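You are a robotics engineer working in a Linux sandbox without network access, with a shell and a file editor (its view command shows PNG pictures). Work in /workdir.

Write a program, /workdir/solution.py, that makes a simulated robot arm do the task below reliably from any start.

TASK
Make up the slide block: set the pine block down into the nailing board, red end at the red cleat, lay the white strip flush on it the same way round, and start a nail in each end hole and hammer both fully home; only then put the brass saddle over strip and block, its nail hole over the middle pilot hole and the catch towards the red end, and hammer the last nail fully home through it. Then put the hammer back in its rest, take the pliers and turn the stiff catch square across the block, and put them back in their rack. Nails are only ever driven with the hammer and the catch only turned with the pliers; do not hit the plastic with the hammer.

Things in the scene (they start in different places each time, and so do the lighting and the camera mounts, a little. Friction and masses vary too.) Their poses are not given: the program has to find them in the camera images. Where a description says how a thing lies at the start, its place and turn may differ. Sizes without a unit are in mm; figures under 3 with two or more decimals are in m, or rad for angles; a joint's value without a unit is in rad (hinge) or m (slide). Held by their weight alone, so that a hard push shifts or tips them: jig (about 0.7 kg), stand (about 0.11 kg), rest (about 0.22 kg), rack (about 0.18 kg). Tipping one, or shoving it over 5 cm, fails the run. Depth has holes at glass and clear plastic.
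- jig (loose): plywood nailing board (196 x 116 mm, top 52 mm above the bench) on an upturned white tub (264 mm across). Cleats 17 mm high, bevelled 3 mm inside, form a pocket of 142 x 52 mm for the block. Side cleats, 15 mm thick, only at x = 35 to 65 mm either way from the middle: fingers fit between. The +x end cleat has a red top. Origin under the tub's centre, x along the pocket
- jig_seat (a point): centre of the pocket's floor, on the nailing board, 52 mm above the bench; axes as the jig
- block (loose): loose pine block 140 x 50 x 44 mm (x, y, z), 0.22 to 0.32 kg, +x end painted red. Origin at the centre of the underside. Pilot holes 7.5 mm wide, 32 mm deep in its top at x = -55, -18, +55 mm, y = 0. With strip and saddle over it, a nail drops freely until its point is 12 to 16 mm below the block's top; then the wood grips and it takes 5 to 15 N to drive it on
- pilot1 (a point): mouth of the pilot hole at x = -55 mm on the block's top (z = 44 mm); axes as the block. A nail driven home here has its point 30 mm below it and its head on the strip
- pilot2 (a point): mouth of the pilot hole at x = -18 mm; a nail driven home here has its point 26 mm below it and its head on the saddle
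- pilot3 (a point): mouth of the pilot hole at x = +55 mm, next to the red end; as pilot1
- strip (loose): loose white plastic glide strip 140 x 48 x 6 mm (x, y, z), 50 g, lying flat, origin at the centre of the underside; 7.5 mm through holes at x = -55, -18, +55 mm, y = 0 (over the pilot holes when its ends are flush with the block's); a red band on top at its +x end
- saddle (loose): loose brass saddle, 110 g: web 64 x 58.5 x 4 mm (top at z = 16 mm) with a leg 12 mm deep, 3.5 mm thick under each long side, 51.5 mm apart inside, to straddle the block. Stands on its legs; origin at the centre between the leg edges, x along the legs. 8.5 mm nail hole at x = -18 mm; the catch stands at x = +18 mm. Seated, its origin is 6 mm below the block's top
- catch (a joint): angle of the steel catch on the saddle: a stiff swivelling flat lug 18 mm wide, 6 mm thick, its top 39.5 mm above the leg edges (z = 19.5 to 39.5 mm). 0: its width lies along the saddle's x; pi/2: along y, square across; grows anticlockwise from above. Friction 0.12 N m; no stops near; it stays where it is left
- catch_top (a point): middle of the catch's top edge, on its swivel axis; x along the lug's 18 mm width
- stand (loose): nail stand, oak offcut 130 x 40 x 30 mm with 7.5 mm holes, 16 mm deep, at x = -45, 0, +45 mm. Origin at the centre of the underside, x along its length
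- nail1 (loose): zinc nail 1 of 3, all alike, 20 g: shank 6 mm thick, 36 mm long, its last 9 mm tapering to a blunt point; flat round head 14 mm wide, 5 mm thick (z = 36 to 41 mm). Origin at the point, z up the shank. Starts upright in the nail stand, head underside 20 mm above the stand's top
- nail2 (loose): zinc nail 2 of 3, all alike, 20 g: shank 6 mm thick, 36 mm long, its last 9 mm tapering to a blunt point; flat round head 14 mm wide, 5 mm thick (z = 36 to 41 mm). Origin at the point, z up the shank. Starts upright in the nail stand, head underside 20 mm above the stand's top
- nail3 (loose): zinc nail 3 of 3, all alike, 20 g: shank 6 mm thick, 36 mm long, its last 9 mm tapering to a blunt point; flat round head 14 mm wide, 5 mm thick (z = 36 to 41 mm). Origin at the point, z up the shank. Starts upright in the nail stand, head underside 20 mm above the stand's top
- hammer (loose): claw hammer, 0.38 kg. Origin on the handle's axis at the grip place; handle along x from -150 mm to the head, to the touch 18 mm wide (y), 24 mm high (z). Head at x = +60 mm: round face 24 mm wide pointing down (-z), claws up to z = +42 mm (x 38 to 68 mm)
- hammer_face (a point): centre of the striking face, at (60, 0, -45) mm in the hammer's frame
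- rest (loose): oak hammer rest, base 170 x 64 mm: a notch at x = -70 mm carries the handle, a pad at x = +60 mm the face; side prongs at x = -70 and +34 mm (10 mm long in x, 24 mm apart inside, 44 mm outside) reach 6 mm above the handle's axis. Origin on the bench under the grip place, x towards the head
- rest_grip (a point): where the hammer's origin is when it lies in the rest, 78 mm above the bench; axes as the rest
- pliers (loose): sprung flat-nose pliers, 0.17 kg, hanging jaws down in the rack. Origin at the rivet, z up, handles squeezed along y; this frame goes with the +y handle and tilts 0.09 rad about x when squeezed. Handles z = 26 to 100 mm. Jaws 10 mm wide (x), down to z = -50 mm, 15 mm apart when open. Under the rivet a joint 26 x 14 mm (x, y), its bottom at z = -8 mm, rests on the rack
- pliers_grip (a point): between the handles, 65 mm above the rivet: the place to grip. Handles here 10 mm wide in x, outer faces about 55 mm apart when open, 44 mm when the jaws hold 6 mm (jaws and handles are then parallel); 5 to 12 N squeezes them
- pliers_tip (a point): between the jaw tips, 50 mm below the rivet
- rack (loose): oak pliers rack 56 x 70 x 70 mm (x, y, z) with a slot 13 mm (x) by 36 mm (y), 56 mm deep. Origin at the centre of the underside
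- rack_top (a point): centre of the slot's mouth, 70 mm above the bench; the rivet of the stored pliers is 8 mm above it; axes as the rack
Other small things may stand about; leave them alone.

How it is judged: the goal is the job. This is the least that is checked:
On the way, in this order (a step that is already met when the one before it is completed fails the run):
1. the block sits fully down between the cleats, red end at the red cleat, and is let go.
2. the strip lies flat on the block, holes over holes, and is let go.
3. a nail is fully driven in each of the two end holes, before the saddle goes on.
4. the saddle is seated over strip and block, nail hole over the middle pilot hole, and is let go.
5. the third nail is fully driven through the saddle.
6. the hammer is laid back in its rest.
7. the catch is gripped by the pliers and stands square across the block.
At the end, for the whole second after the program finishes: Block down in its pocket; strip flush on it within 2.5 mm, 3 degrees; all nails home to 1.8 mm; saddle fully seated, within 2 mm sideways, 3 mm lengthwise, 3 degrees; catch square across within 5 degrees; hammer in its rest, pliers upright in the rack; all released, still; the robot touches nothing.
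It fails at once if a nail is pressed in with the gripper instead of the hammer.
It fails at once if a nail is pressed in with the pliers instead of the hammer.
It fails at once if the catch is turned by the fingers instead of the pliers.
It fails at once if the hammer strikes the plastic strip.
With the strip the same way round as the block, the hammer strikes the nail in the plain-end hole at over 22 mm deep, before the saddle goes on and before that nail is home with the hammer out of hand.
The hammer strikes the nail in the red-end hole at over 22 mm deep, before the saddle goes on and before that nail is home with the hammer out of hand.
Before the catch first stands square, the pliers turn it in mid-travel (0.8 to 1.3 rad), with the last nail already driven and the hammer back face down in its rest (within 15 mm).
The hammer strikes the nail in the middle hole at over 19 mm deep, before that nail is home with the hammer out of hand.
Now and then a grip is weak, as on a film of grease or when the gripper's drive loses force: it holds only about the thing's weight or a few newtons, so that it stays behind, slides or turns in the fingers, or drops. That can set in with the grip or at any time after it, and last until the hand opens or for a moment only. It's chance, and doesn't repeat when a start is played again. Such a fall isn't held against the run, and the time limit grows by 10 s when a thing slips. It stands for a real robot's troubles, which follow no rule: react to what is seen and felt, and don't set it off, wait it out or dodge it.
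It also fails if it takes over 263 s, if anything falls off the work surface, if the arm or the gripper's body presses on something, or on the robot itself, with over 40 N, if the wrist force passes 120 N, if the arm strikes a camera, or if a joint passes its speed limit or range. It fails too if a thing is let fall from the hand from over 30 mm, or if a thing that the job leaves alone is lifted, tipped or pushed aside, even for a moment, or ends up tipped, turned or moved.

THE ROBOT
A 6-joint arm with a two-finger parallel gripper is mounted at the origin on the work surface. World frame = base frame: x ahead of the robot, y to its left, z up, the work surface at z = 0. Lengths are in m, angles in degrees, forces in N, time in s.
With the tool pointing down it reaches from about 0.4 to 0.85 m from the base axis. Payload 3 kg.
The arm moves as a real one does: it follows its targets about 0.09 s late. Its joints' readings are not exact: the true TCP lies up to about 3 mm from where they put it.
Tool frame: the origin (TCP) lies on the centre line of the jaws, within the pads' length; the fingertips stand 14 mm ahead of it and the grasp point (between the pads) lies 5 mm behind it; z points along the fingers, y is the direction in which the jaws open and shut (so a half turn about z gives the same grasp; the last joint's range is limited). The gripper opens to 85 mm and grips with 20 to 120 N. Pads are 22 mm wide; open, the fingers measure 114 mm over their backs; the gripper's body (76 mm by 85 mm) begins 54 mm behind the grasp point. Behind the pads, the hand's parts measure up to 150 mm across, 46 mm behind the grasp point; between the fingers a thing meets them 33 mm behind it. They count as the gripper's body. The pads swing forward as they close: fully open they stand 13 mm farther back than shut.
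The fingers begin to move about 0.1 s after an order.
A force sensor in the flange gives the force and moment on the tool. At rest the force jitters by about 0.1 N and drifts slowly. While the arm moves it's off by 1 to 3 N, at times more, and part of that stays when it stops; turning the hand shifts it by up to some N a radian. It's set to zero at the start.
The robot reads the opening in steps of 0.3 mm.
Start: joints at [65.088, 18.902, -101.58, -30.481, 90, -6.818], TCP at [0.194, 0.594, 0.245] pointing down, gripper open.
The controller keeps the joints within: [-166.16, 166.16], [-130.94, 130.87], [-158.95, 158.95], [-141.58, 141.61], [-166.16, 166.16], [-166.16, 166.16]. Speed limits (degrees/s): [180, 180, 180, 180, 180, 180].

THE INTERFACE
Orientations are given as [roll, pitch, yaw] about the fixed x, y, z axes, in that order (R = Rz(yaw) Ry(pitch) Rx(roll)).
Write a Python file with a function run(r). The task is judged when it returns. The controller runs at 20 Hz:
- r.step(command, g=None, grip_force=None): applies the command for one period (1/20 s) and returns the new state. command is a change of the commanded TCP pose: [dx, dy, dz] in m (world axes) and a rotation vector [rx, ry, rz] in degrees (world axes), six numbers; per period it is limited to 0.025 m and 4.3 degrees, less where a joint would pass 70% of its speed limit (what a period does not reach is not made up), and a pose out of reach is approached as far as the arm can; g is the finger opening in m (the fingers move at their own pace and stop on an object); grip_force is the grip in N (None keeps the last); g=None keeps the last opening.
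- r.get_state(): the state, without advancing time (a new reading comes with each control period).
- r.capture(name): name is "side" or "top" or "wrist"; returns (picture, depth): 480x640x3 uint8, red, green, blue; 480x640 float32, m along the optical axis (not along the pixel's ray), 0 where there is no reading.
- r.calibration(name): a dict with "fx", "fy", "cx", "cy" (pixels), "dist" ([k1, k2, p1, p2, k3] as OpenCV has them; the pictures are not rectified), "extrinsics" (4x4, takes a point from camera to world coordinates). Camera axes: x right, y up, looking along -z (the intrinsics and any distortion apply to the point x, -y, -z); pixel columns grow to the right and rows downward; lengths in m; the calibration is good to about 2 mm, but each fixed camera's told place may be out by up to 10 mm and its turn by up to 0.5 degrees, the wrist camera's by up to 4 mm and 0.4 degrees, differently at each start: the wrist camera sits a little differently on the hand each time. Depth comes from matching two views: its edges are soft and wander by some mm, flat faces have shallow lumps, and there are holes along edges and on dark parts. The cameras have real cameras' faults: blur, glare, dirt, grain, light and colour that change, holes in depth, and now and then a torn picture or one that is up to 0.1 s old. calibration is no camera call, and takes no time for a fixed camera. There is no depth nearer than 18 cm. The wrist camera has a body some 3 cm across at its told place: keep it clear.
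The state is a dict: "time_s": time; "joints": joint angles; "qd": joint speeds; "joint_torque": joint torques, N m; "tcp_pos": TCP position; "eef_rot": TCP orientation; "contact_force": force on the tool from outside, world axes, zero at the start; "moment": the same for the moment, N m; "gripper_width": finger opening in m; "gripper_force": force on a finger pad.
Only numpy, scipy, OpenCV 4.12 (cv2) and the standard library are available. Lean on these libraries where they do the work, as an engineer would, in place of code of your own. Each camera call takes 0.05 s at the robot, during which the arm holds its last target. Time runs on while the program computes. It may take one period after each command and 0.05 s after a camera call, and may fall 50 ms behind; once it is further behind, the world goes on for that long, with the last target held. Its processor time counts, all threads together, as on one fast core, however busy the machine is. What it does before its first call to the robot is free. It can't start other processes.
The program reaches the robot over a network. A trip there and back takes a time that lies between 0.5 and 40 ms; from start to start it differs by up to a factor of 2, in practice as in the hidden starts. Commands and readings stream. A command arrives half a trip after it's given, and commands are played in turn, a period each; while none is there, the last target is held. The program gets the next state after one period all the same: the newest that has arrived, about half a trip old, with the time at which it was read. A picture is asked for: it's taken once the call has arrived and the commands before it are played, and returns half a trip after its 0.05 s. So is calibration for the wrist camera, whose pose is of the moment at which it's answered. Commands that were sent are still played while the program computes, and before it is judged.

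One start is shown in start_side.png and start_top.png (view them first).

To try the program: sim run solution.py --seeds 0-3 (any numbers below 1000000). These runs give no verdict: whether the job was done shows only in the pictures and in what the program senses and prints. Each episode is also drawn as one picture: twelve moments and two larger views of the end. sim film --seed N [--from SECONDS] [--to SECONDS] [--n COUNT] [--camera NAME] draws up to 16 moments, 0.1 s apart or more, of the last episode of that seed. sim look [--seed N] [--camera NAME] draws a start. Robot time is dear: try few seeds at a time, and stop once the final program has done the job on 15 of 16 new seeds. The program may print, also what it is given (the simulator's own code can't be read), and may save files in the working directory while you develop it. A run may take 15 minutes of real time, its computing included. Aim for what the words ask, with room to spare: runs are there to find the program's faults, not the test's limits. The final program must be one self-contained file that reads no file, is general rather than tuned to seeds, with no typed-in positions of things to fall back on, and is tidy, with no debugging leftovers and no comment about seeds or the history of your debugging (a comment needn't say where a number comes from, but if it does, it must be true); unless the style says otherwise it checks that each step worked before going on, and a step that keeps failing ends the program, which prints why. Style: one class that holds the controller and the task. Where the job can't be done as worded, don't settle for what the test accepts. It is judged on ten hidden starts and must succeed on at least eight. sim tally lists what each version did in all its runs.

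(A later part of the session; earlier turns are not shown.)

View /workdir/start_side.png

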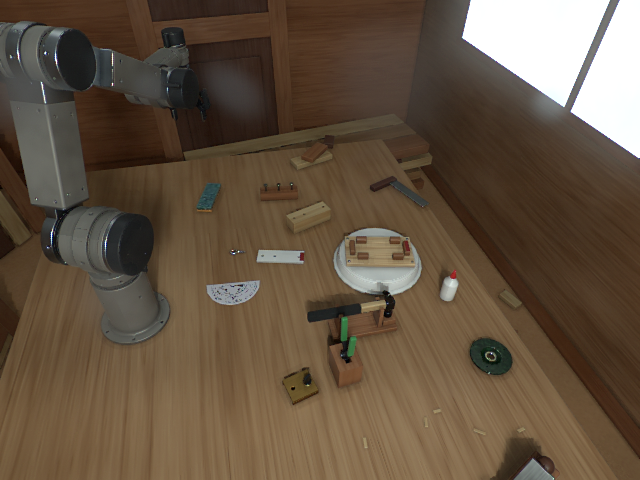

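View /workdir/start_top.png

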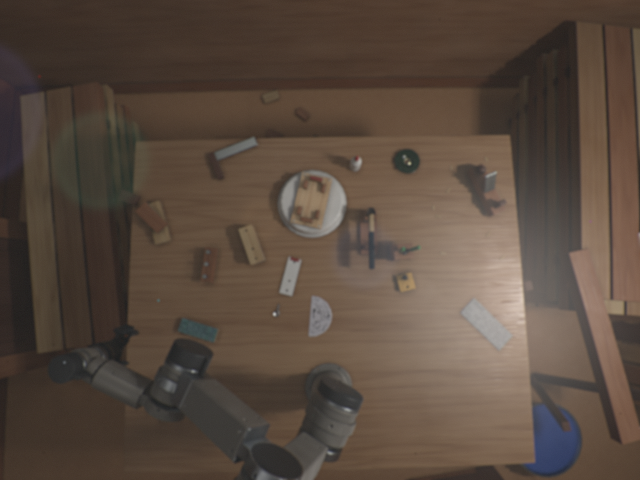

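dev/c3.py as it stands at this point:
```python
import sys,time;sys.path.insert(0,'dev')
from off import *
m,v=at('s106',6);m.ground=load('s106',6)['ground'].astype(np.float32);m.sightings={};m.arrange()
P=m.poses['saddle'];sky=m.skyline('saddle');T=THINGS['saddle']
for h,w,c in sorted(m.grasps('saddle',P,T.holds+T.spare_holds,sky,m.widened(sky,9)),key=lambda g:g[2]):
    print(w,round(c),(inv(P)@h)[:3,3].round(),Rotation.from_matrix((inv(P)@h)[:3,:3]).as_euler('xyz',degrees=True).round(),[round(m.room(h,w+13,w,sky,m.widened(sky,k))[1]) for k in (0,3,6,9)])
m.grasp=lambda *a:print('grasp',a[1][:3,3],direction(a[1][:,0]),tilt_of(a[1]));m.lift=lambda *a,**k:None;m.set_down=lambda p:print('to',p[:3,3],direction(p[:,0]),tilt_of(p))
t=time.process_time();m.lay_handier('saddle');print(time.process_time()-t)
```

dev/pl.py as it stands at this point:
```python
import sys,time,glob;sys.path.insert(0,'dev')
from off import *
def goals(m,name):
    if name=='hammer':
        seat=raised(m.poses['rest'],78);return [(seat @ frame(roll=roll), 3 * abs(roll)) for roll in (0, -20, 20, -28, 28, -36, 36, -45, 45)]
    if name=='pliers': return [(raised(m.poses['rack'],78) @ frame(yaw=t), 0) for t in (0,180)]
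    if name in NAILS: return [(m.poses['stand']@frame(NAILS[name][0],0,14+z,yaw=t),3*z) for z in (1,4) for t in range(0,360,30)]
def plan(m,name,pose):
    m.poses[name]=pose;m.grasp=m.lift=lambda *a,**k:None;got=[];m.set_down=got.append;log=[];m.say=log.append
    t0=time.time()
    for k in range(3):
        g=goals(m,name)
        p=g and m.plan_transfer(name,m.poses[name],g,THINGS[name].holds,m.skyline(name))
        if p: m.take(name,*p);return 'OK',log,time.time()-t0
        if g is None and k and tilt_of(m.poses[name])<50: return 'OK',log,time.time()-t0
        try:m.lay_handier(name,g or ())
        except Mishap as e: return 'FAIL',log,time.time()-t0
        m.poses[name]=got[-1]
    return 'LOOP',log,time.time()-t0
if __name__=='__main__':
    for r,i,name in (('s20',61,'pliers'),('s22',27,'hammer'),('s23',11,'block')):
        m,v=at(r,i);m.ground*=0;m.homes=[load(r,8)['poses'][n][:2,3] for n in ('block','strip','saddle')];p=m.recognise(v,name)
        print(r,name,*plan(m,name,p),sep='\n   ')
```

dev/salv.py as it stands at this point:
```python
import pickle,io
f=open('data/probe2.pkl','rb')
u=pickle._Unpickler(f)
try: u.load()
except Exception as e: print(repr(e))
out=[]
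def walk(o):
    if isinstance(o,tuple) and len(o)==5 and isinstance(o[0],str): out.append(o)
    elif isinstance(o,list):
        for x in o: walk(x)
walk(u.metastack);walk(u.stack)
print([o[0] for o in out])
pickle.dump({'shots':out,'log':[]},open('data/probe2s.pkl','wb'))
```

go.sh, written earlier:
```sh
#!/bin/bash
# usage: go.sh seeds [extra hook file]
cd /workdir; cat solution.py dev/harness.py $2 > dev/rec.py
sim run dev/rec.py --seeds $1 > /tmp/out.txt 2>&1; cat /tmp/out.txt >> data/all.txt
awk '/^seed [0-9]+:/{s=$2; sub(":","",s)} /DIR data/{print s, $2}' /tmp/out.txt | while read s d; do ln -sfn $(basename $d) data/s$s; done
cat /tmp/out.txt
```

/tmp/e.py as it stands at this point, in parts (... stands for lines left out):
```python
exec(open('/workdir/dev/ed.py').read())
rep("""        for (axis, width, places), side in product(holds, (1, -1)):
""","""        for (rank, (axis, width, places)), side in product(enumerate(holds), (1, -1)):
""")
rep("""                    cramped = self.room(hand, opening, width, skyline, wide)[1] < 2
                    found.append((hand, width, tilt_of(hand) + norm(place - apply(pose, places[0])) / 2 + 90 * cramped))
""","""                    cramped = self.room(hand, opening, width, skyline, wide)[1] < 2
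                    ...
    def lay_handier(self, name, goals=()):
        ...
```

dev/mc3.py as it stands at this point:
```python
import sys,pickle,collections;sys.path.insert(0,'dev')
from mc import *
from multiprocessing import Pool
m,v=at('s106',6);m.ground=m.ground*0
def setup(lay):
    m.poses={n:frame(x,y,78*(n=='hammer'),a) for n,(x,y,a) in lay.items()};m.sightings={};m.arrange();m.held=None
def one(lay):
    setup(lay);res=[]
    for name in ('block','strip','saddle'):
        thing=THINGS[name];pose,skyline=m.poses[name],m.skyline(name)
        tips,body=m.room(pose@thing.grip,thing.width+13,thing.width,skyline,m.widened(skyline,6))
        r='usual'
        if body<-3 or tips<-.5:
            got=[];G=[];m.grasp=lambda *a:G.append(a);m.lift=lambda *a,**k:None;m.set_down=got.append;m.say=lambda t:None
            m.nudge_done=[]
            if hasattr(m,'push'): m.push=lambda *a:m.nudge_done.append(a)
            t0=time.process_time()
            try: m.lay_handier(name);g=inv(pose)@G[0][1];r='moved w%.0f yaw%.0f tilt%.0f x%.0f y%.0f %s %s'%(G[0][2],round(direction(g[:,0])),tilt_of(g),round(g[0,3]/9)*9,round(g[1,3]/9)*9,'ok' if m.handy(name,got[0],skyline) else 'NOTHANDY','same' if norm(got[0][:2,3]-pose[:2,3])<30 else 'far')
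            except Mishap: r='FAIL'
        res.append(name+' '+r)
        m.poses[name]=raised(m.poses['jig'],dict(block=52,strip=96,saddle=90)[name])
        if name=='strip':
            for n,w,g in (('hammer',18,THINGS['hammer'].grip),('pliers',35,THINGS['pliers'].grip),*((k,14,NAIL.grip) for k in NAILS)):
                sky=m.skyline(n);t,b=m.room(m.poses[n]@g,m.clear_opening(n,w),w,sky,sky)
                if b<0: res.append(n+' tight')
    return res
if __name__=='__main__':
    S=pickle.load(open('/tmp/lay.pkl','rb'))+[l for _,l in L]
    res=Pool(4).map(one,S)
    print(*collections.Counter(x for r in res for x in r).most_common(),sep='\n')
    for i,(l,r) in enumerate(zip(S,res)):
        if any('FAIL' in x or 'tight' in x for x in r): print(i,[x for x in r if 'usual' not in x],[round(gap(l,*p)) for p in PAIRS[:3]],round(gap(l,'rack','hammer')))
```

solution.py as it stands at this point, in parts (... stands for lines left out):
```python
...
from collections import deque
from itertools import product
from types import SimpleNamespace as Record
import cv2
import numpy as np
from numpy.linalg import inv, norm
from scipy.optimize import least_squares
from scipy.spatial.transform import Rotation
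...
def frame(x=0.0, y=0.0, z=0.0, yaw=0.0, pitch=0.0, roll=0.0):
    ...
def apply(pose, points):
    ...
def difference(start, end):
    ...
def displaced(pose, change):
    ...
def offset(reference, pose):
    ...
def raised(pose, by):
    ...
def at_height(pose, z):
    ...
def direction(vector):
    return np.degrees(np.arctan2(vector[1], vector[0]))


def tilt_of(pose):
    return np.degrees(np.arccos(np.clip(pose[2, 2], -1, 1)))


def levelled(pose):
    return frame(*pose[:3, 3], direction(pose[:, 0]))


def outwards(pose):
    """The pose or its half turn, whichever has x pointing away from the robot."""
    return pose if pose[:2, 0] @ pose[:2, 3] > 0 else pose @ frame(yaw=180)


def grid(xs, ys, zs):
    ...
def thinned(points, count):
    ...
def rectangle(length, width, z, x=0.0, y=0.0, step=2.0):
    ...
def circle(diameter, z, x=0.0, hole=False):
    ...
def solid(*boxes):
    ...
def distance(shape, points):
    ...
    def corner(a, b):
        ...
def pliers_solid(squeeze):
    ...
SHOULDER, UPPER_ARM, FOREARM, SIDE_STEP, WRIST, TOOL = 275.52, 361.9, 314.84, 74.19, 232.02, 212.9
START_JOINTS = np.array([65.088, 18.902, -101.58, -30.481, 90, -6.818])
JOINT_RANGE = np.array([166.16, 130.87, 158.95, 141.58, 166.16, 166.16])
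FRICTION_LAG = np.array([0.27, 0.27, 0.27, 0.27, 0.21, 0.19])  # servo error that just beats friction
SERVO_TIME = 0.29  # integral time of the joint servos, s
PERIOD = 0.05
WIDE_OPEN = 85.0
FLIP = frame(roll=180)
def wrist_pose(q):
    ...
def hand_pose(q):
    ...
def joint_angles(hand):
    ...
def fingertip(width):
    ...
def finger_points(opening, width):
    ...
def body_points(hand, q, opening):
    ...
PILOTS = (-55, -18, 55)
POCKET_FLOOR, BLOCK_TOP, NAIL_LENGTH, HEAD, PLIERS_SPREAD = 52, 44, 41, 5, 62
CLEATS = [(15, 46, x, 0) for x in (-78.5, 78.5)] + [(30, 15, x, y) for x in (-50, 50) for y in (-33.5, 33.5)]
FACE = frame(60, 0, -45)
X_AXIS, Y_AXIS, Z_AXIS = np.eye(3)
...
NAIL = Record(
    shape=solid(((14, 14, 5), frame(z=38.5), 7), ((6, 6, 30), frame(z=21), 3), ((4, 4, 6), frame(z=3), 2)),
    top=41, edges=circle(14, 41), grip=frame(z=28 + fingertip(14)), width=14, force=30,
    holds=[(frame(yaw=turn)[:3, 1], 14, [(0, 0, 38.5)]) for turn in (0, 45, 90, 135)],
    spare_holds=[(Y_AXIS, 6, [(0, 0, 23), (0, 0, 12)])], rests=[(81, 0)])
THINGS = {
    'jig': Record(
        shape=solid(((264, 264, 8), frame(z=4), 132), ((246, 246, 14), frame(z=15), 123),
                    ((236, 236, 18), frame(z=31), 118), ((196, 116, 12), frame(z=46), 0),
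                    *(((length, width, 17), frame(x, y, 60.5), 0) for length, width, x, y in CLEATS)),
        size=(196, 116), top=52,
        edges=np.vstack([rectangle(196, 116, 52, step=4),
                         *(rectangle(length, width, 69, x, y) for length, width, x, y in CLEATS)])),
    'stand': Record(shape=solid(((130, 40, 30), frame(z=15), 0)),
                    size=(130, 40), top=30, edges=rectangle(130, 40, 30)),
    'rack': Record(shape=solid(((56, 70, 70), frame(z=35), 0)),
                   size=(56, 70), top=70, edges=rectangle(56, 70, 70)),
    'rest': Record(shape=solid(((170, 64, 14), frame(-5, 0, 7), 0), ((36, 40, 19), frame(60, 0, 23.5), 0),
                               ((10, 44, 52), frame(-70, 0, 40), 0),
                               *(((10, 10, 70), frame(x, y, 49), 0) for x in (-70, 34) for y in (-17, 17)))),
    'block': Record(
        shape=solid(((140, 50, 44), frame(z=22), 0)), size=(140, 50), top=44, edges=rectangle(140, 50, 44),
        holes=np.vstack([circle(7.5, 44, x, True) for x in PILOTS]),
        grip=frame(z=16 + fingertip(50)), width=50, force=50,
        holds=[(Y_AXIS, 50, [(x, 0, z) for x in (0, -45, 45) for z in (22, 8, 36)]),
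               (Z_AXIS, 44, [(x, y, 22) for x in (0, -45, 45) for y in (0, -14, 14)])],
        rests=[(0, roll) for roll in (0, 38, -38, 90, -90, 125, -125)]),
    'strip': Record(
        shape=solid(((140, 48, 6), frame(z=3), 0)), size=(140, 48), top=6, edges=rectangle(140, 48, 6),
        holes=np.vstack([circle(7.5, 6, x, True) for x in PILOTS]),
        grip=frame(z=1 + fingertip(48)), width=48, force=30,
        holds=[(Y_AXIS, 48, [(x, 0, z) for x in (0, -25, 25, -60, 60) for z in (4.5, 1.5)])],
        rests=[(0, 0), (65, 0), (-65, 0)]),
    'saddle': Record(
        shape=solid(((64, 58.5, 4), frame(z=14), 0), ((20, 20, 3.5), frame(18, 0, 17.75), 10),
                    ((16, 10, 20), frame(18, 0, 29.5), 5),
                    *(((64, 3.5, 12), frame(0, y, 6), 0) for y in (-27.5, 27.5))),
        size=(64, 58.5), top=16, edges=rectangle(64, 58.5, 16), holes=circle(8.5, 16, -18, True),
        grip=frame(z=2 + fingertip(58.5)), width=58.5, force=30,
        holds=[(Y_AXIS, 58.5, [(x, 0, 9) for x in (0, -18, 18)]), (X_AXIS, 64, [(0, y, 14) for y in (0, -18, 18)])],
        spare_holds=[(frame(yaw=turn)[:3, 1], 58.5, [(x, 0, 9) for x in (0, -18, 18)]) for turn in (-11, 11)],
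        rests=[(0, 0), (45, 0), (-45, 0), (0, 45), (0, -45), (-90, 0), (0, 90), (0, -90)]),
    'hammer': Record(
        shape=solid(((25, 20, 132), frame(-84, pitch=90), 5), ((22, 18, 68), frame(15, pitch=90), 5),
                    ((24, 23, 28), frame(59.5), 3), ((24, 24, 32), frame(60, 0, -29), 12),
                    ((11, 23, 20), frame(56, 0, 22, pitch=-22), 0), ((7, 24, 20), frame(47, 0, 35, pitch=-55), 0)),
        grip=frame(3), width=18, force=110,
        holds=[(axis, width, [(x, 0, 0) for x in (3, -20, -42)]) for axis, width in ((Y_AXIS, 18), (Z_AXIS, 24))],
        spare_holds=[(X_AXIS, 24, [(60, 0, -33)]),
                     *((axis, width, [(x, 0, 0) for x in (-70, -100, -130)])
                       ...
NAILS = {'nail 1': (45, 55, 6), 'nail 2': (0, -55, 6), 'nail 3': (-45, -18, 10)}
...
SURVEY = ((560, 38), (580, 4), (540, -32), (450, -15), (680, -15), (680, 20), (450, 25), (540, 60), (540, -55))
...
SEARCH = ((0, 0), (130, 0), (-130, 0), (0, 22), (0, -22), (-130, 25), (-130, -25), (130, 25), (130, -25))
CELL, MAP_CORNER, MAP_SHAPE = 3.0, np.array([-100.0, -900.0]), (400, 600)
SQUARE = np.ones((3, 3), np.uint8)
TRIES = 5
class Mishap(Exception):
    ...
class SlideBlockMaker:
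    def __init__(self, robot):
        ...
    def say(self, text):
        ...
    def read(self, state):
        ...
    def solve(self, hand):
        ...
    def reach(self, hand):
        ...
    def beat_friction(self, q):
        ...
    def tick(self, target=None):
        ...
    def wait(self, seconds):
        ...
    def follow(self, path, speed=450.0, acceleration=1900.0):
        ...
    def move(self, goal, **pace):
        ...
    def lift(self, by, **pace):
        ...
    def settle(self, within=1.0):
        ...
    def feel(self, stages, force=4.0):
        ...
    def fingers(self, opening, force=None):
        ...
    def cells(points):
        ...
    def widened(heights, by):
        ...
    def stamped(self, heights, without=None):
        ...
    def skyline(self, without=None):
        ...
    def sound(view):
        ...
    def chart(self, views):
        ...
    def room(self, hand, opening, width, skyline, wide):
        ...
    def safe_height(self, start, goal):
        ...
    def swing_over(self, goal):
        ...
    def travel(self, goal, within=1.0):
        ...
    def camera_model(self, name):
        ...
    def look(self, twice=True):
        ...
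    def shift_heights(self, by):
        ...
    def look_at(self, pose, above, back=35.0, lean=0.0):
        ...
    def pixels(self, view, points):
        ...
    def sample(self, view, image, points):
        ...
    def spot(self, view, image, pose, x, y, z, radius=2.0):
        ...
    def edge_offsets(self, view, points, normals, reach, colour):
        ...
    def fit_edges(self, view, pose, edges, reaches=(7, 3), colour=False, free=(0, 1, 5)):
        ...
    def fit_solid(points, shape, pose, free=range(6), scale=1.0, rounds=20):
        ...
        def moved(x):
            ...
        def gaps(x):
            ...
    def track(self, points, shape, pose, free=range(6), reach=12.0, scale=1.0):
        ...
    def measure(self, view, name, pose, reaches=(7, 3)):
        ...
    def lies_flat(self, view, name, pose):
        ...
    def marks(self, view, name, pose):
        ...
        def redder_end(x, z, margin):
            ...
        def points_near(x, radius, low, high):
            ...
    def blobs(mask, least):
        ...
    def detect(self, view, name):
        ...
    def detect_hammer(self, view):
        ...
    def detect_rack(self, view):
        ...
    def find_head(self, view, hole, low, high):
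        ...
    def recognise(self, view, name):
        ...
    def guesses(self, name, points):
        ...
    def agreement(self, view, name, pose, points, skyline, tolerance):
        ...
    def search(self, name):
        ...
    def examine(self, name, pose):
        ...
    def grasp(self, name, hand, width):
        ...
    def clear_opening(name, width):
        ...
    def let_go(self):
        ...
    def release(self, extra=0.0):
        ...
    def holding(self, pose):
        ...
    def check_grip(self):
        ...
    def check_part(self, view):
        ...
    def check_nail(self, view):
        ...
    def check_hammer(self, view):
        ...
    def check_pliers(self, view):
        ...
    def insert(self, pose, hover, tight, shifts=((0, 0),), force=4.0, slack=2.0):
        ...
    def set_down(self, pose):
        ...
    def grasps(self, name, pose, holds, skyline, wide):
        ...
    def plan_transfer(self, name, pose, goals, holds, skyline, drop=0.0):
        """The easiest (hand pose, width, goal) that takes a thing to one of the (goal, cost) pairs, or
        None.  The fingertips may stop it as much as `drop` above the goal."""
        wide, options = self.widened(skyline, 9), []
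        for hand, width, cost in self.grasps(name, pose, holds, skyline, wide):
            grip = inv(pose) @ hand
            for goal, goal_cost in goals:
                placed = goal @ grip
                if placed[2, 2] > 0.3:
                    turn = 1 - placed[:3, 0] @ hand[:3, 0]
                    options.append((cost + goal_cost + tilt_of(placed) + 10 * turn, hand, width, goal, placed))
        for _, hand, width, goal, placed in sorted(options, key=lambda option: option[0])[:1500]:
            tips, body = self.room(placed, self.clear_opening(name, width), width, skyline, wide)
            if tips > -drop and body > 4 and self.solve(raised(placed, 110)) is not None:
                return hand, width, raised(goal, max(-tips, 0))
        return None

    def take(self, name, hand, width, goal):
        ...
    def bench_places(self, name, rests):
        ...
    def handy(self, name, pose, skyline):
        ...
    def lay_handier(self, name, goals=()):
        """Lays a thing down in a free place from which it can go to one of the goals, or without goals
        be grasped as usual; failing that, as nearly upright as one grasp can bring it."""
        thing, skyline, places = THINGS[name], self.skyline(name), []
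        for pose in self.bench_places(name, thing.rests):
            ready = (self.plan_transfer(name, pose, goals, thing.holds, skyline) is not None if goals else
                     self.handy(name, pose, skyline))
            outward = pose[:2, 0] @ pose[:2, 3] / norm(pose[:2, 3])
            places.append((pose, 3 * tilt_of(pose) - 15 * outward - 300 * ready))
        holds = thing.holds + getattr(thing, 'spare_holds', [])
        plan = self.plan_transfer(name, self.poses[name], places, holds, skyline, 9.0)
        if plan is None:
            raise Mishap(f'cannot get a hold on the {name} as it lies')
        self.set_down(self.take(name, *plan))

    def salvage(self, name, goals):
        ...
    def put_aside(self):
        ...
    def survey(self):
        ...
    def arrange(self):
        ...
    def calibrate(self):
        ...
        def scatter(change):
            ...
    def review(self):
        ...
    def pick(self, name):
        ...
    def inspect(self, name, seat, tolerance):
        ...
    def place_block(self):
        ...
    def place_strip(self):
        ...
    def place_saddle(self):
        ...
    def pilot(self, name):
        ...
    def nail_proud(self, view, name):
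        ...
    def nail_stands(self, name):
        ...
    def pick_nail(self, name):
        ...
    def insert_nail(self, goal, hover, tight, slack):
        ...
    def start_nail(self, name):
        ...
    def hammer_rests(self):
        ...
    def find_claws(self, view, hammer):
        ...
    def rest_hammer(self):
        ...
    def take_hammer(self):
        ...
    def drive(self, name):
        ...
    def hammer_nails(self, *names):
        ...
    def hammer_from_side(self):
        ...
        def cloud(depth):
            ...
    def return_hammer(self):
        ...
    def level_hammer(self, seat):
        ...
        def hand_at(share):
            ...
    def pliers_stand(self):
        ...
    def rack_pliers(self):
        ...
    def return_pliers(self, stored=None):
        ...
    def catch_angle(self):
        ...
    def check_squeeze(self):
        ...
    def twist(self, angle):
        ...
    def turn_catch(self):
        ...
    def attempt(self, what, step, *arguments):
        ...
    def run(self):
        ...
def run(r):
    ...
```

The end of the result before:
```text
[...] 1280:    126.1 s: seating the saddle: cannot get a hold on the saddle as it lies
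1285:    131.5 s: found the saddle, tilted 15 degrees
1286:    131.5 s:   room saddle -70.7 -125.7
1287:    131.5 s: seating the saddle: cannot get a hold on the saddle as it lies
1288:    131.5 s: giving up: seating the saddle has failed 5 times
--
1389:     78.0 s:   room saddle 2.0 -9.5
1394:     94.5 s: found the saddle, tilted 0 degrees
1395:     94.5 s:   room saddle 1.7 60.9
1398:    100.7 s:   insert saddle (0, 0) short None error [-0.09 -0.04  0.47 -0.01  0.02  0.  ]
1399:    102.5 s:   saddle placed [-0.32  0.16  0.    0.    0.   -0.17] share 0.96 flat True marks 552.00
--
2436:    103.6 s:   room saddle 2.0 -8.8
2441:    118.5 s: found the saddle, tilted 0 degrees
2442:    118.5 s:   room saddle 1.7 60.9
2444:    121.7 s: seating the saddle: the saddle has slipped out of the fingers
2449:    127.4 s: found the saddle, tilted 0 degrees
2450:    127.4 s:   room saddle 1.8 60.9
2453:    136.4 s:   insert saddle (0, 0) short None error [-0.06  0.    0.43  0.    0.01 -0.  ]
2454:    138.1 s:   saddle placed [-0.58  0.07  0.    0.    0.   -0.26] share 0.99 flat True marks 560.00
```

```bash
cd /workdir && cat > dev/hook_saddle.py <<'EOF'

def _hook(m, rec):
    g0 = m.grasp
    def grasp(name, hand, width):
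        g = inv(m.poses[name]) @ hand
        m.say(f'grasp {name} w{width} at {g[:3,3].round()} yaw {direction(g[:,0]):.0f} tilt {tilt_of(g):.0f}'); g0(name, hand, width); m.say(f'width {m.width:.1f}')
    m.grasp = grasp
    def last():
        m.pick('saddle'); m.lift(30); m.put_aside()
    def short():
        for s in (('a', m.survey), ('b', m.calibrate), ('c', m.place_block), ('d', last)): m.attempt(*s)
    m.run = short
EOF
dev/go.sh 106,25,33 dev/hook_saddle.py; python3 dev/log.py 2>&1 | head -5; cat dev/log.py
```

```text
seed 106: ran (60.57 s, 1.62 s of it while the program computed)
  peaks (forces smoothed over 0.04 s; joint_speed as a share of its limit): {'wrist_N': 19.66, 'joint_speed': 0.46}
  printed:
    DIR data/run_226118_29605
      4.9 s: a: done
     14.8 s: b: done
     19.3 s: grasp block w50 at [ 0. -0. 27.] yaw -0 tilt 0
     21.2 s: width 49.3
     27.1 s: the block lies flat, 0.5 mm from its place
     27.1 s: c: done
     27.1 s: grasp saddle w58.5 at [18. -0. 10.] yaw 180 tilt 0
     33.3 s: width 57.9
     51.2 s: found the saddle, tilted 0 degrees
     53.2 s: grasp saddle w58.5 at [ 0.  0. 11.] yaw -0 tilt 0
     55.2 s: width 57.6
     59.2 s: d: done
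seed 25: ran (48.99 s, 1.38 s of it while the program computed)
  peaks (forces smoothed over 0.04 s; joint_speed as a share of its limit): {'wrist_N': 27.67, 'joint_speed': 0.45}
  printed:
    DIR data/run_226118_29604
      5.1 s: a: done
     15.5 s: b: done
     20.0 s: grasp block w50 at [-0. -0. 27.] yaw 0 tilt 0
     22.1 s: width 49.3
     27.6 s: the block lies flat, 0.5 mm from its place
     27.6 s: c: done
     27.6 s: grasp saddle w64 at [0. 0. 9.] yaw -90 tilt 0
     31.1 s: width 63.0
     41.0 s: found the saddle, tilted 0 degrees
     42.0 s: grasp saddle w58.5 at [-0. -0. 11.] yaw -0 tilt 0
     44.1 s: width 57.9
     47.6 s: d: done
seed 33: ran (59.08 s, 1.66 s of it while the program computed)
  peaks (forces smoothed over 0.04 s; joint_speed as a share of its limit): {'wrist_N': 17.87, 'joint_speed': 0.44}
  printed:
    DIR data/run_226118_29606
      4.9 s: a: done
     14.5 s: b: done
     18.2 s: grasp block w50 at [ 0. -0. 27.] yaw -0 tilt 0
     20.3 s: width 49.3
     26.2 s: the block lies flat, 0.9 mm from its place
     26.2 s: c: done
     26.2 s: grasp saddle w58.5 at [-0.  0. 10.] yaw 180 tilt 0
     31.9 s: width 57.6
     49.5 s: found the saddle, tilted 0 degrees
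     51.2 s: grasp saddle w58.5 at [ 0.  0. 11.] yaw 0 tilt 0
     53.3 s: width 57.6
     57.8 s: d: done
seed 25 drawn, picture: /workdir/pics/film_49_25.png
seed 33 drawn, picture: /workdir/pics/film_49_33.png
seed 106 drawn, picture: /workdir/pics/film_49_106.png
3 run
Traceback (most recent call last):
  File "/workdir/dev/log.py", line 3, in <module>
    L=pickle.load(open(f'data/{sys.argv[1]}/log.pkl','rb'));a,b=map(float,sys.argv[2:4]);k=int(sys.argv[4]) if len(sys.argv)>4 else 1
                               ~~~~~~~~^^^
IndexError: list index out of range
import pickle,sys,numpy as np
np.set_printoptions(precision=2,suppress=True,linewidth=220,floatmode='fixed')
L=pickle.load(open(f'data/{sys.argv[1]}/log.pkl','rb'));a,b=map(float,sys.argv[2:4]);k=int(sys.argv[4]) if len(sys.argv)>4 else 1
for tag,T,rise,g,f,s in [l for l in L if a<=l[5]['time_s']<=b][::k]:
    p=s['tcp_pos']*1000+[0,0,rise]
    print(f"{s['time_s']:.2f}",tag[-26:].ljust(26),'z%.1f'%T[2,3],p,'e',p-T[:3,3],'F',s['contact_force'],s['moment'],'g%.0f w%.1f f%.1f'%(g*1000,s['gripper_width']*1000,s['gripper_force']))
```

```bash
cd /workdir && sim film --seed 106 --from 29 --to 52 --n 16 --camera side; python3 - <<'EOF'
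import pickle,numpy as np
for r in ('s106','s25','s33'):
    L=pickle.load(open(f'/workdir/data/{r}/log.pkl','rb'));cur=None;out=[]
    for tag,T,rise,g,f,s in L:
        if s['time_s']<26.5: continue
        k='/'.join(tag.split('/')[:5]);F=np.linalg.norm(s['contact_force'])
        if k!=cur: out.append([k,s['time_s'],0,0]);cur=k
        out[-1][2]=max(out[-1][2],F);out[-1][3]=max(out[-1][3],abs(s['joints'][5]))
    print(r);[print('  %-60s %.1f  F%.1f q6 %.0f'%tuple(o)) for o in out if o[2]>4.5 or o[3]>140]
EOF
```

```text
picture: /workdir/pics/part_6_106.png
s106
  attempt/place_block/inspect/look_at/travel                   26.5  F4.9 q6 17
  attempt/pick/lay_handier/take/grasp                          27.6  F8.2 q6 144
  attempt/pick/lay_handier/take/lift                           33.4  F6.5 q6 144
  attempt/pick/lay_handier/set_down/travel                     33.9  F9.3 q6 157
  attempt/pick/lay_handier/set_down/feel                       43.3  F15.3 q6 157
  attempt/pick/lay_handier/set_down/release                    44.5  F11.4 q6 157
  attempt/pick/search/travel/swing_over                        45.3  F6.4 q6 157
  attempt/pick/look_at/travel/swing_over                       51.7  F6.0 q6 24
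  attempt/pick/look_at/travel/settle                           52.4  F5.9 q6 27
  attempt/pick/grasp/swing_over/follow                         53.4  F6.3 q6 27
  attempt/pick/grasp/move/follow                               53.8  F6.0 q6 24
  attempt/pick/grasp/settle                                    54.2  F5.5 q6 24
  attempt/pick/grasp/feel                                      54.6  F5.3 q6 24
  attempt/pick/grasp/fingers                                   55.0  F6.5 q6 24
  attempt/lift/move/follow                                     55.3  F6.3 q6 24
  attempt/put_aside/lift/move/follow                           55.6  F5.7 q6 24
  attempt/put_aside/set_down/travel/swing_over                 56.0  F5.4 q6 24
  attempt/put_aside/set_down/feel                              57.2  F16.0 q6 7
  attempt/put_aside/set_down/release/fingers                   58.5  F10.8 q6 7
s25
  attempt/pick/lay_handier/take/grasp                          28.0  F14.1 q6 32
  attempt/pick/lay_handier/take/lift                           31.2  F5.5 q6 32
  attempt/pick/lay_handier/set_down/feel                       34.5  F18.0 q6 82
  attempt/pick/lay_handier/set_down/release                    35.7  F16.3 q6 82
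  attempt/pick/grasp/fingers                                   43.8  F14.3 q6 7
  attempt/put_aside/set_down/feel                              45.6  F18.0 q6 8
  attempt/put_aside/set_down/release/fingers                   46.9  F13.4 q6 8
s33
  attempt/pick/lay_handier/take/grasp                          26.8  F7.8 q6 121
  attempt/pick/lay_handier/set_down/travel                     32.4  F4.9 q6 158
  attempt/pick/lay_handier/set_down/feel                       41.9  F19.3 q6 158
  attempt/pick/lay_handier/set_down/release                    43.1  F11.2 q6 158
  attempt/pick/search/travel/swing_over                        43.9  F3.7 q6 158
  attempt/put_aside/set_down/feel                              55.8  F21.9 q6 8
  attempt/put_aside/set_down/release/fingers                   57.0  F13.1 q6 8
```

View /workdir/pics/part_6_106.png

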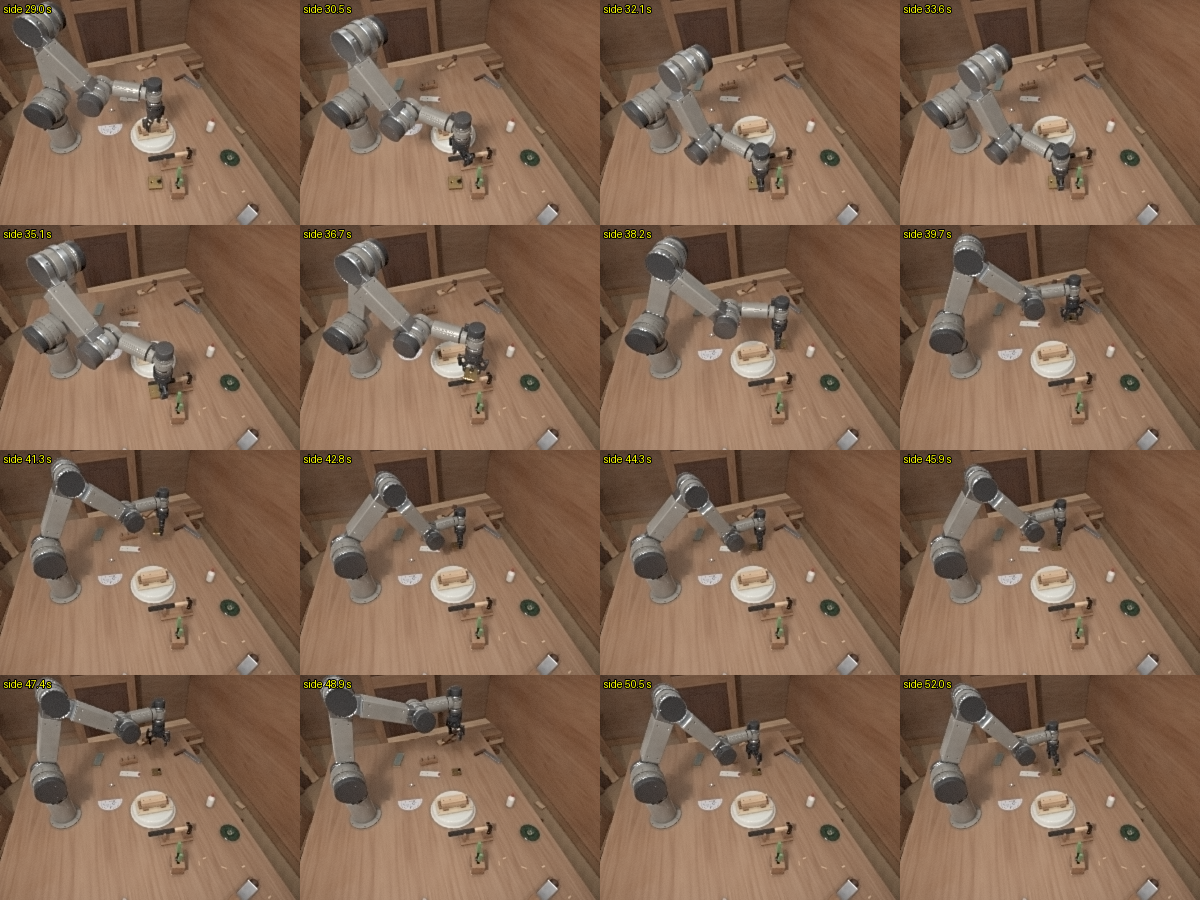

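```bash
cd /workdir && cat > /tmp/e.py <<'EOF'
exec(open('/workdir/dev/ed.py').read())
rep("""def levelled(pose):
""","""def heading(pose):
    \"\"\"How far the pose's x axis is turned from pointing away from the robot.\"\"\"
    return (direction(pose[:, 0]) - direction(pose[:, 3]) + 180) % 360 - 180


def levelled(pose):
""")
rep("""    return pose if pose[:2, 0] @ pose[:2, 3] > 0 else pose @ frame(yaw=180)
""","""    return pose if abs(heading(pose)) < 90 else pose @ frame(yaw=180)
""")
rep("""                    turn = 1 - placed[:3, 0] @ hand[:3, 0]
                    options.append((cost + goal_cost + tilt_of(placed) + 10 * turn, hand, width, goal, placed))
""","""                    turn = abs(heading(placed) - heading(hand))
                    options.append((cost + goal_cost + tilt_of(placed) + turn / 10, hand, width, goal, placed))
""")
rep("""            outward = pose[:2, 0] @ pose[:2, 3] / norm(pose[:2, 3])
            places.append((pose, 3 * tilt_of(pose) - 15 * outward - 300 * ready))
""","""            places.append((pose, 3 * tilt_of(pose) + abs(heading(pose)) / 6 - 300 * ready))
""")
save()
EOF
python3 /tmp/e.py; awk 'length>120{print FILENAME": "FNR}' solution.py
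sed -i "s/'same' if norm(got\[0\]\[:2,3\]-pose\[:2,3\])<30 else 'far'/'turn%d'%(abs(heading(got[0]@g)-heading(G[0][1]))\/\/90*90)+' head%d'%(abs(heading(got[0]))\/\/45*45)/" dev/mc3.py; python3 dev/mc3.py; python3 dev/c3.py | tail -3; python3 dev/pl.py; python3 dev/salv.py 2>&1 | tail -20
```

```text
('block usual', 427)
('strip usual', 427)
('saddle usual', 338)
('saddle moved w64 yaw-90 tilt0 x0 y0 ok turn0 head0', 26)
('saddle moved w58 yaw180 tilt0 x0 y0 ok turn0 head0', 17)
('saddle moved w58 yaw-180 tilt0 x0 y0 ok turn0 head0', 9)
('saddle moved w58 yaw0 tilt0 x-18 y0 ok turn0 head0', 7)
('saddle moved w58 yaw0 tilt15 x-18 y0 ok turn0 head0', 4)
('saddle moved w64 yaw-90 tilt30 x0 y-18 ok turn0 head0', 4)
('saddle moved w64 yaw90 tilt0 x0 y0 ok turn0 head0', 4)
('saddle moved w64 yaw-90 tilt0 x0 y-18 ok turn0 head0', 3)
('saddle moved w58 yaw0 tilt0 x18 y0 ok turn0 head0', 2)
('saddle moved w64 yaw-90 tilt15 x0 y-18 ok turn0 head0', 2)
('saddle moved w58 yaw-11 tilt15 x-18 y0 ok turn0 head0', 2)
('saddle moved w58 yaw0 tilt30 x-18 y0 ok turn0 head0', 1)
('saddle FAIL', 1)
('saddle moved w64 yaw-90 tilt0 x0 y18 ok turn0 head0', 1)
('hammer tight', 1)
('saddle moved w64 yaw-90 tilt15 x0 y18 ok turn0 head0', 1)
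('saddle moved w58 yaw0 tilt15 x0 y0 ok turn0 head0', 1)
('saddle moved w64 yaw90 tilt0 x0 y18 ok turn0 head0', 1)
('saddle moved w58 yaw-169 tilt0 x18 y0 ok turn0 head0', 1)
('saddle moved w58 yaw-11 tilt0 x-18 y0 ok turn0 head0', 1)
('saddle moved w64 yaw-90 tilt15 x0 y0 ok turn0 head0', 1)
14 ['saddle FAIL'] [43, 0, 275] 62
97 ['hammer tight'] [192, 193, 162] 25
grasp [ 432.25 -362.74   10.07] 168.89455366043356 0.0
to [ 432.25 -362.74    0.  ] 94.99711726002181 0.0
0.4390548649999997
s20
   pliers
   OK
   []
   2.98211932182312
s22
   hammer
   OK
   []
   0.05852389335632324
s23
   block
   OK
   []
   0.11875367164611816
Traceback (most recent call last):
  File "/workdir/dev/salv.py", line 2, in <module>
    f=open('data/probe2.pkl','rb')
FileNotFoundError: [Errno 2] No such file or directory: 'data/probe2.pkl'
```

```bash
cd /workdir && md5sum solution.py && sim run solution.py --seeds 110-113 | tee data/final1.txt
```

```text
e94352473d2631df239b9ee02e12c73d  solution.py
seed 110: ran (136.71 s, 0.53 s of it while the program computed)
  peaks (forces smoothed over 0.04 s; joint_speed as a share of its limit): {'wrist_N': 29.57, 'joint_speed': 0.52}
  printed:
      4.9 s: finding the things: done
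     15.1 s: calibrating: done
     26.8 s: the block lies flat, 0.8 mm from its place
     26.8 s: setting the block: done
     34.4 s: the strip lies flat, 0.4 mm from its place
     34.4 s: laying the strip: done
     45.4 s: nail 1 stands 8.6 mm proud
     45.4 s: starting the red end nail: done
     56.1 s: nail 2 stands 8.8 mm proud
     56.1 s: starting the plain end nail: done
     66.0 s: nail 1 stands 0.0 mm proud
     71.0 s: nail 2 stands 0.0 mm proud
     76.4 s: hammering the end nails: done
     89.1 s: the saddle lies flat, 0.6 mm from its place
     89.1 s: seating the saddle: done
    100.0 s: nail 3 stands 5.1 mm proud
    100.0 s: starting the middle nail: done
    109.0 s: nail 3 stands 0.3 mm proud
    114.9 s: hammering the middle nail: done
    116.4 s: the catch stands at 33.6 degrees
    128.7 s: the catch stands at 90.0 degrees
    135.3 s: turning the catch: done
    135.3 s: the slide block is made up
seed 111: ran (134.73 s, 0.41 s of it while the program computed)
  peaks (forces smoothed over 0.04 s; joint_speed as a share of its limit): {'wrist_N': 34.44, 'joint_speed': 0.46}
  printed:
      5.0 s: finding the things: done
     14.6 s: calibrating: done
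     27.4 s: the block lies flat, 1.0 mm from its place
     27.4 s: setting the block: done
     35.6 s: the strip lies flat, 0.7 mm from its place
     35.6 s: laying the strip: done
     46.4 s: nail 1 stands 8.8 mm proud
     46.4 s: starting the red end nail: done
     57.1 s: nail 2 stands 9.0 mm proud
     57.1 s: starting the plain end nail: done
     66.8 s: nail 1 stands 0.0 mm proud
     71.7 s: nail 2 stands 0.0 mm proud
     77.1 s: hammering the end nails: done
     88.9 s: the saddle lies flat, 0.4 mm from its place
     88.9 s: seating the saddle: done
     99.8 s: nail 3 stands 3.8 mm proud
     99.8 s: starting the middle nail: done
    108.0 s: nail 3 stands 0.2 mm proud
    113.2 s: hammering the middle nail: done
    114.8 s: the catch stands at 30.1 degrees
    126.1 s: the catch stands at 90.3 degrees
    133.3 s: turning the catch: done
    133.3 s: the slide block is made up
seed 112: ran (145.79 s, 0.53 s of it while the program computed)
  peaks (forces smoothed over 0.04 s; joint_speed as a share of its limit): {'wrist_N': 27.89, 'joint_speed': 0.43}
  printed:
      5.0 s: finding the things: done
     15.3 s: calibrating: done
     26.5 s: the block lies flat, 0.6 mm from its place
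     26.5 s: setting the block: done
     35.3 s: the strip lies flat, 1.0 mm from its place
     35.3 s: laying the strip: done
     46.8 s: nail 1 stands 8.7 mm proud
     46.8 s: starting the red end nail: done
     57.5 s: nail 2 stands 9.7 mm proud
     57.5 s: starting the plain end nail: done
     67.8 s: nail 1 stands 0.1 mm proud
     72.8 s: nail 2 stands 0.3 mm proud
     78.6 s: hammering the end nails: done
     91.7 s: the saddle lies flat, 0.5 mm from its place
     91.7 s: seating the saddle: done
    102.5 s: nail 3 stands 4.2 mm proud
    102.5 s: starting the middle nail: done
    106.8 s: hammering the middle nail: the hammer has turned in the fingers
    117.5 s: nail 3 stands 0.5 mm proud
    123.5 s: hammering the middle nail: done
    125.2 s: the catch stands at 36.1 degrees
    137.1 s: the catch stands at 90.4 degrees
    144.4 s: turning the catch: done
    144.4 s: the slide block is made up
seed 113: ran (146.43 s, 0.58 s of it while the program computed)
  peaks (forces smoothed over 0.04 s; joint_speed as a share of its limit): {'wrist_N': 36.92, 'joint_speed': 0.44}
  printed:
      5.1 s: finding the things: done
     15.0 s: calibrating: done
     26.0 s: the block lies flat, 0.7 mm from its place
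     26.0 s: setting the block: done
     34.7 s: the strip lies flat, 0.6 mm from its place
     34.7 s: laying the strip: done
     44.8 s: nail 1 stands 8.2 mm proud
     44.8 s: starting the red end nail: done
     54.7 s: nail 2 stands 8.7 mm proud
     54.7 s: starting the plain end nail: done
     64.5 s: nail 1 stands 0.0 mm proud
     69.5 s: nail 2 stands 0.0 mm proud
     74.8 s: hammering the end nails: done
     87.1 s: the saddle lies flat, 0.5 mm from its place
     87.1 s: seating the saddle: done
     97.6 s: nail 3 stands 3.6 mm proud
     97.6 s: starting the middle nail: done
    103.1 s: hammering the middle nail: the hammer has turned in the fingers
    118.1 s: nail 3 stands 0.3 mm proud
    123.5 s: hammering the middle nail: done
    125.2 s: the catch stands at 36.5 degrees
    137.6 s: the catch stands at 90.2 degrees
    145.0 s: turning the catch: done
    145.0 s: the slide block is made up
seed 110 drawn, picture: /workdir/pics/film_53_110.png
seed 111 drawn, picture: /workdir/pics/film_53_111.png
seed 112 drawn, picture: /workdir/pics/film_53_112.png
seed 113 drawn, picture: /workdir/pics/film_53_113.png
4 run
```

```bash
cd /workdir && python3 - <<'EOF'
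import pickle,numpy as np
for r in 's10 s11 s12 s13 s14 s21 s24 s25 s30 s31 s32 s33 s35 s36 s38 s39 s106'.split():
    L=pickle.load(open(f'/workdir/data/{r}/log.pkl','rb'));d={}
    for tag,T,rise,g,f,s in L:
        k='/'.join(tag.split('/')[1:5]);F=np.linalg.norm(s['contact_force'])
        if F>d.get(k,(0,))[0]: d[k]=(F,s['time_s'])
    print(r,['%s %.0f@%.1f'%(k,*v) for k,v in sorted(d.items(),key=lambda x:-x[1][0])[:3]])
EOF
python3 dev/log.py s25 14.2 15.9
```

```text
s10 ['attempt/turn_catch/grasp/fingers 34@129.1', 'attempt/turn_catch/lift/move 31@129.2', 'attempt/turn_catch/twist/fingers 30@140.3']
s11 ['attempt/put_aside/return_hammer/feel 33@100.6', 'attempt/turn_catch/twist 31@153.1', 'attempt/turn_catch/twist/fingers 31@153.3']
s12 ['attempt/put_aside/return_hammer/feel 40@59.6', 'attempt/turn_catch/twist/follow 35@127.7', 'attempt/turn_catch/twist 30@128.3']
s13 ['attempt/turn_catch/lift/move 28@128.3', 'attempt/turn_catch/grasp/fingers 28@128.2', 'attempt/hammer_nails/take_hammer/grasp 26@58.9']
s14 ['attempt/turn_catch/grasp/fingers 29@165.0', 'attempt/turn_catch/twist/follow 29@170.9', 'attempt/turn_catch/twist 28@170.9']
s21 ['attempt/turn_catch/grasp/fingers 34@138.5', 'attempt/turn_catch/lift/move 30@138.6', 'attempt/turn_catch/twist/fingers 29@144.7']
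s24 ['attempt/calibrate/feel 35@15.4', 'attempt/turn_catch/twist 33@140.0', 'attempt/turn_catch/twist/fingers 33@140.3']
s25 ['calibrate/feel 31@15.5', 'place_block/pick/grasp/fingers 20@22.1', 'place_block/review/look_at/travel 19@15.6']
s30 ['attempt/turn_catch/grasp/fingers 28@117.0', 'attempt/calibrate/feel 28@14.8', 'attempt/turn_catch/lift/move 28@117.2']
s31 ['attempt/turn_catch/grasp/fingers 26@116.0', 'attempt/turn_catch/lift/move 26@116.1', 'attempt/turn_catch/twist/follow 21@121.2']
s32 ['attempt/turn_catch/twist/follow 34@127.3', 'attempt/turn_catch/twist 34@127.4', 'attempt/turn_catch/twist/fingers 34@127.7']
s33 ['put_aside/set_down/feel 22@57.0', 'pick/lay_handier/set_down/feel 19@43.0', 'place_block/pick/grasp/fingers 15@20.3']
s35 ['attempt/turn_catch/twist 30@159.8', 'attempt/turn_catch/twist/fingers 30@160.0', 'attempt/turn_catch/twist/follow 30@159.6']
s36 ['attempt/turn_catch/grasp/fingers 33@155.0', 'attempt/put_aside/return_hammer/feel 32@71.5', 'attempt/turn_catch/twist/follow 31@160.7']
s38 ['attempt/place_block/insert/feel 36@35.9', 'attempt/turn_catch/rack_pliers/salvage 34@188.3', 'attempt/turn_catch/grasp/fingers 30@208.1']
s39 ['attempt/calibrate/feel 32@15.3', 'attempt/turn_catch/grasp/fingers 28@189.3', 'attempt/turn_catch/lift/move 27@189.4']
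s106 ['calibrate/feel 27@14.8', 'place_block/review/look_at/travel 17@14.9', 'put_aside/set_down/feel 16@58.4']
14.22 pt/calibrate/travel/settle z15.3 [403.16 293.31  15.18] e [-0.59  0.17 -0.15] F [-0.78  1.21  0.34] [-0.03 -0.04 -0.01] g62 w62.1 f0.0
14.27 pt/calibrate/travel/settle z15.3 [403.34 293.23  15.22] e [-0.41  0.09 -0.12] F [-1.11  1.49  0.24] [-0.05 -0.02 -0.01] g62 w62.1 f0.0
14.32 pt/calibrate/travel/settle z15.3 [403.48 293.18  15.27] e [-0.27  0.04 -0.06] F [-1.03  1.23  0.37] [-0.03 -0.03  0.00] g62 w62.1 f0.0
14.37 pt/calibrate/travel/settle z15.3 [403.58 293.15  15.28] e [-0.17  0.01 -0.06] F [-1.00  1.30  0.62] [-0.05 -0.02 -0.00] g62 w62.1 f0.0
14.42 attempt/calibrate/feel     z15.0 [403.64 293.16  15.33] e [-0.12  0.02  0.34] F [-1.26  1.17  0.46] [-0.04 -0.04  0.00] g62 w62.1 f0.0
14.47 attempt/calibrate/feel     z14.6 [403.71 293.13  15.34] e [-0.04 -0.01  0.70] F [-1.07  1.21  0.57] [-0.06 -0.02 -0.01] g62 w62.1 f0.0
14.52 attempt/calibrate/feel     z14.3 [403.68 293.08  15.10] e [-0.07 -0.06  0.81] F [-1.44  0.96  0.67] [-0.05 -0.03 -0.00] g62 w62.1 f0.0
14.57 attempt/calibrate/feel     z13.9 [403.76 293.12  14.87] e [ 0.01 -0.02  0.93] F [-1.13  1.57  0.77] [-0.05 -0.03 -0.02] g62 w62.1 f0.0
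14.62 attempt/calibrate/feel     z13.6 [403.86 293.14  14.60] e [ 0.11 -0.00  1.00] F [-1.10  1.23  0.68] [-0.04 -0.05 -0.02] g62 w62.1 f0.0
14.67 attempt/calibrate/feel     z13.2 [403.81 293.14  14.17] e [0.05 0.00 0.93] F [-1.39  1.05  0.69] [-0.04 -0.04 -0.01] g62 w62.1 f0.0
14.72 attempt/calibrate/feel     z12.9 [403.78 293.11  13.78] e [ 0.03 -0.03  0.89] F [-1.16  0.97  0.67] [-0.05 -0.03 -0.00] g62 w62.1 f0.0
14.77 attempt/calibrate/feel     z12.5 [403.81 293.14  13.46] e [0.06 0.00 0.92] F [-1.02  1.15  0.32] [-0.05 -0.04 -0.01] g62 w62.1 f0.0
14.82 attempt/calibrate/feel     z12.2 [403.79 293.12  13.08] e [ 0.04 -0.02  0.88] F [-0.78  1.49  0.23] [-0.04 -0.03  0.00] g62 w62.1 f0.0
14.87 attempt/calibrate/feel     z11.8 [403.78 293.11  12.72] e [ 0.02 -0.03  0.87] F [-0.52  1.15  0.48] [-0.04 -0.01 -0.01] g62 w62.1 f0.0
14.92 attempt/calibrate/feel     z11.5 [403.78 293.11  12.37] e [ 0.03 -0.03  0.87] F [-0.86  1.22  0.69] [-0.05 -0.04 -0.00] g62 w62.1 f0.0
14.97 attempt/calibrate/feel     z11.2 [403.78 293.14  12.03] e [0.03 0.00 0.88] F [-0.60  1.26  0.96] [-0.04 -0.02 -0.01] g62 w62.1 f0.0
15.02 attempt/calibrate/feel     z10.8 [403.79 293.11  11.66] e [ 0.04 -0.03  0.86] F [-0.24  1.31  0.75] [-0.03 -0.02 -0.01] g62 w62.1 f0.0
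15.07 attempt/calibrate/feel     z10.5 [403.77 293.09  11.30] e [ 0.02 -0.05  0.85] F [-0.46  1.22  0.32] [-0.02 -0.02 -0.01] g62 w62.1 f0.0
15.12 attempt/calibrate/feel     z10.1 [403.78 293.12  10.96] e [ 0.03 -0.02  0.85] F [-0.33  1.15  0.43] [-0.04 -0.01  0.01] g62 w62.1 f0.0
15.17 attempt/calibrate/feel     z9.8 [403.77 293.15  10.62] e [0.02 0.01 0.87] F [-0.37  1.37  0.69] [-0.06  0.00  0.01] g62 w62.1 f0.0
15.22 attempt/calibrate/feel     z9.4 [403.80 293.12  10.28] e [ 0.05 -0.02  0.88] F [-0.62  1.17  0.65] [-0.04 -0.03 -0.02] g62 w62.1 f0.0
15.27 attempt/calibrate/feel     z9.1 [403.80 293.10   9.93] e [ 0.05 -0.04  0.87] F [-0.51  1.33  0.85] [-0.05 -0.02 -0.00] g62 w62.1 f0.0
15.32 attempt/calibrate/feel     z8.7 [403.80 293.12   9.60] e [ 0.05 -0.02  0.89] F [-0.68  1.28  0.73] [-0.04 -0.01 -0.00] g62 w62.1 f0.0
15.37 attempt/calibrate/feel     z8.4 [403.79 293.13   9.24] e [ 0.03 -0.01  0.88] F [-0.44  0.82  0.72] [-0.05 -0.02 -0.00] g62 w62.1 f0.0
15.42 attempt/calibrate/feel     z8.0 [403.77 293.13   8.87] e [ 0.02 -0.01  0.86] F [-0.43  0.83  0.82] [-0.03 -0.02  0.00] g62 w62.1 f0.0
15.47 attempt/calibrate/feel     z7.7 [403.84 293.17   8.66] e [0.09 0.03 1.00] F [-8.23 -3.09 13.57] [-0.72  1.47  0.06] g62 w62.1 f6.5
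15.52 attempt/calibrate/feel     z9.0 [403.94 293.22   8.60] e [ 0.19  0.08 -0.37] F [-15.57  -8.06  25.31] [-1.65  2.88  0.06] g62 w62.1 f12.3
15.57 wing_over/lift/move/follow z10.9 [404.00 293.30   8.30] e [ 0.25  0.16 -2.60] F [-5.44 -3.17 18.41] [-0.69  0.85 -0.01] g85 w62.1 f9.2
15.62 wing_over/lift/move/follow z17.0 [404.28 293.45   8.99] e [ 0.53  0.31 -8.03] F [-0.53  0.31  0.56] [-0.01 -0.06 -0.01] g85 w62.1 f0.0
15.67 wing_over/lift/move/follow z26.1 [404.43 293.53  10.72] e [  0.68   0.39 -15.34] F [ 0.07  0.75 -0.39] [-0.04 -0.02 -0.01] g85 w62.4 f0.0
15.72 wing_over/lift/move/follow z37.0 [404.05 293.32  14.62] e [  0.30   0.18 -22.42] F [-0.27  0.61 -1.68] [-0.04  0.01 -0.00] g85 w69.0 f0.0
15.77 wing_over/lift/move/follow z49.0 [404.34 293.44  21.79] e [  0.59   0.30 -27.18] F [-1.40  0.61 -1.27] [-0.03 -0.02 -0.00] g85 w75.8 f0.0
15.82 wing_over/lift/move/follow z60.9 [404.85 293.72  31.50] e [  1.10   0.58 -29.41] F [-1.25  0.58 -0.78] [-0.04 -0.02  0.00] g85 w82.4 f0.0
15.87 wing_over/lift/move/follow z71.9 [405.41 294.01  42.76] e [  1.66   0.87 -29.12] F [-1.15  0.47 -0.00] [-0.03 -0.01  0.00] g85 w84.9 f0.0
```

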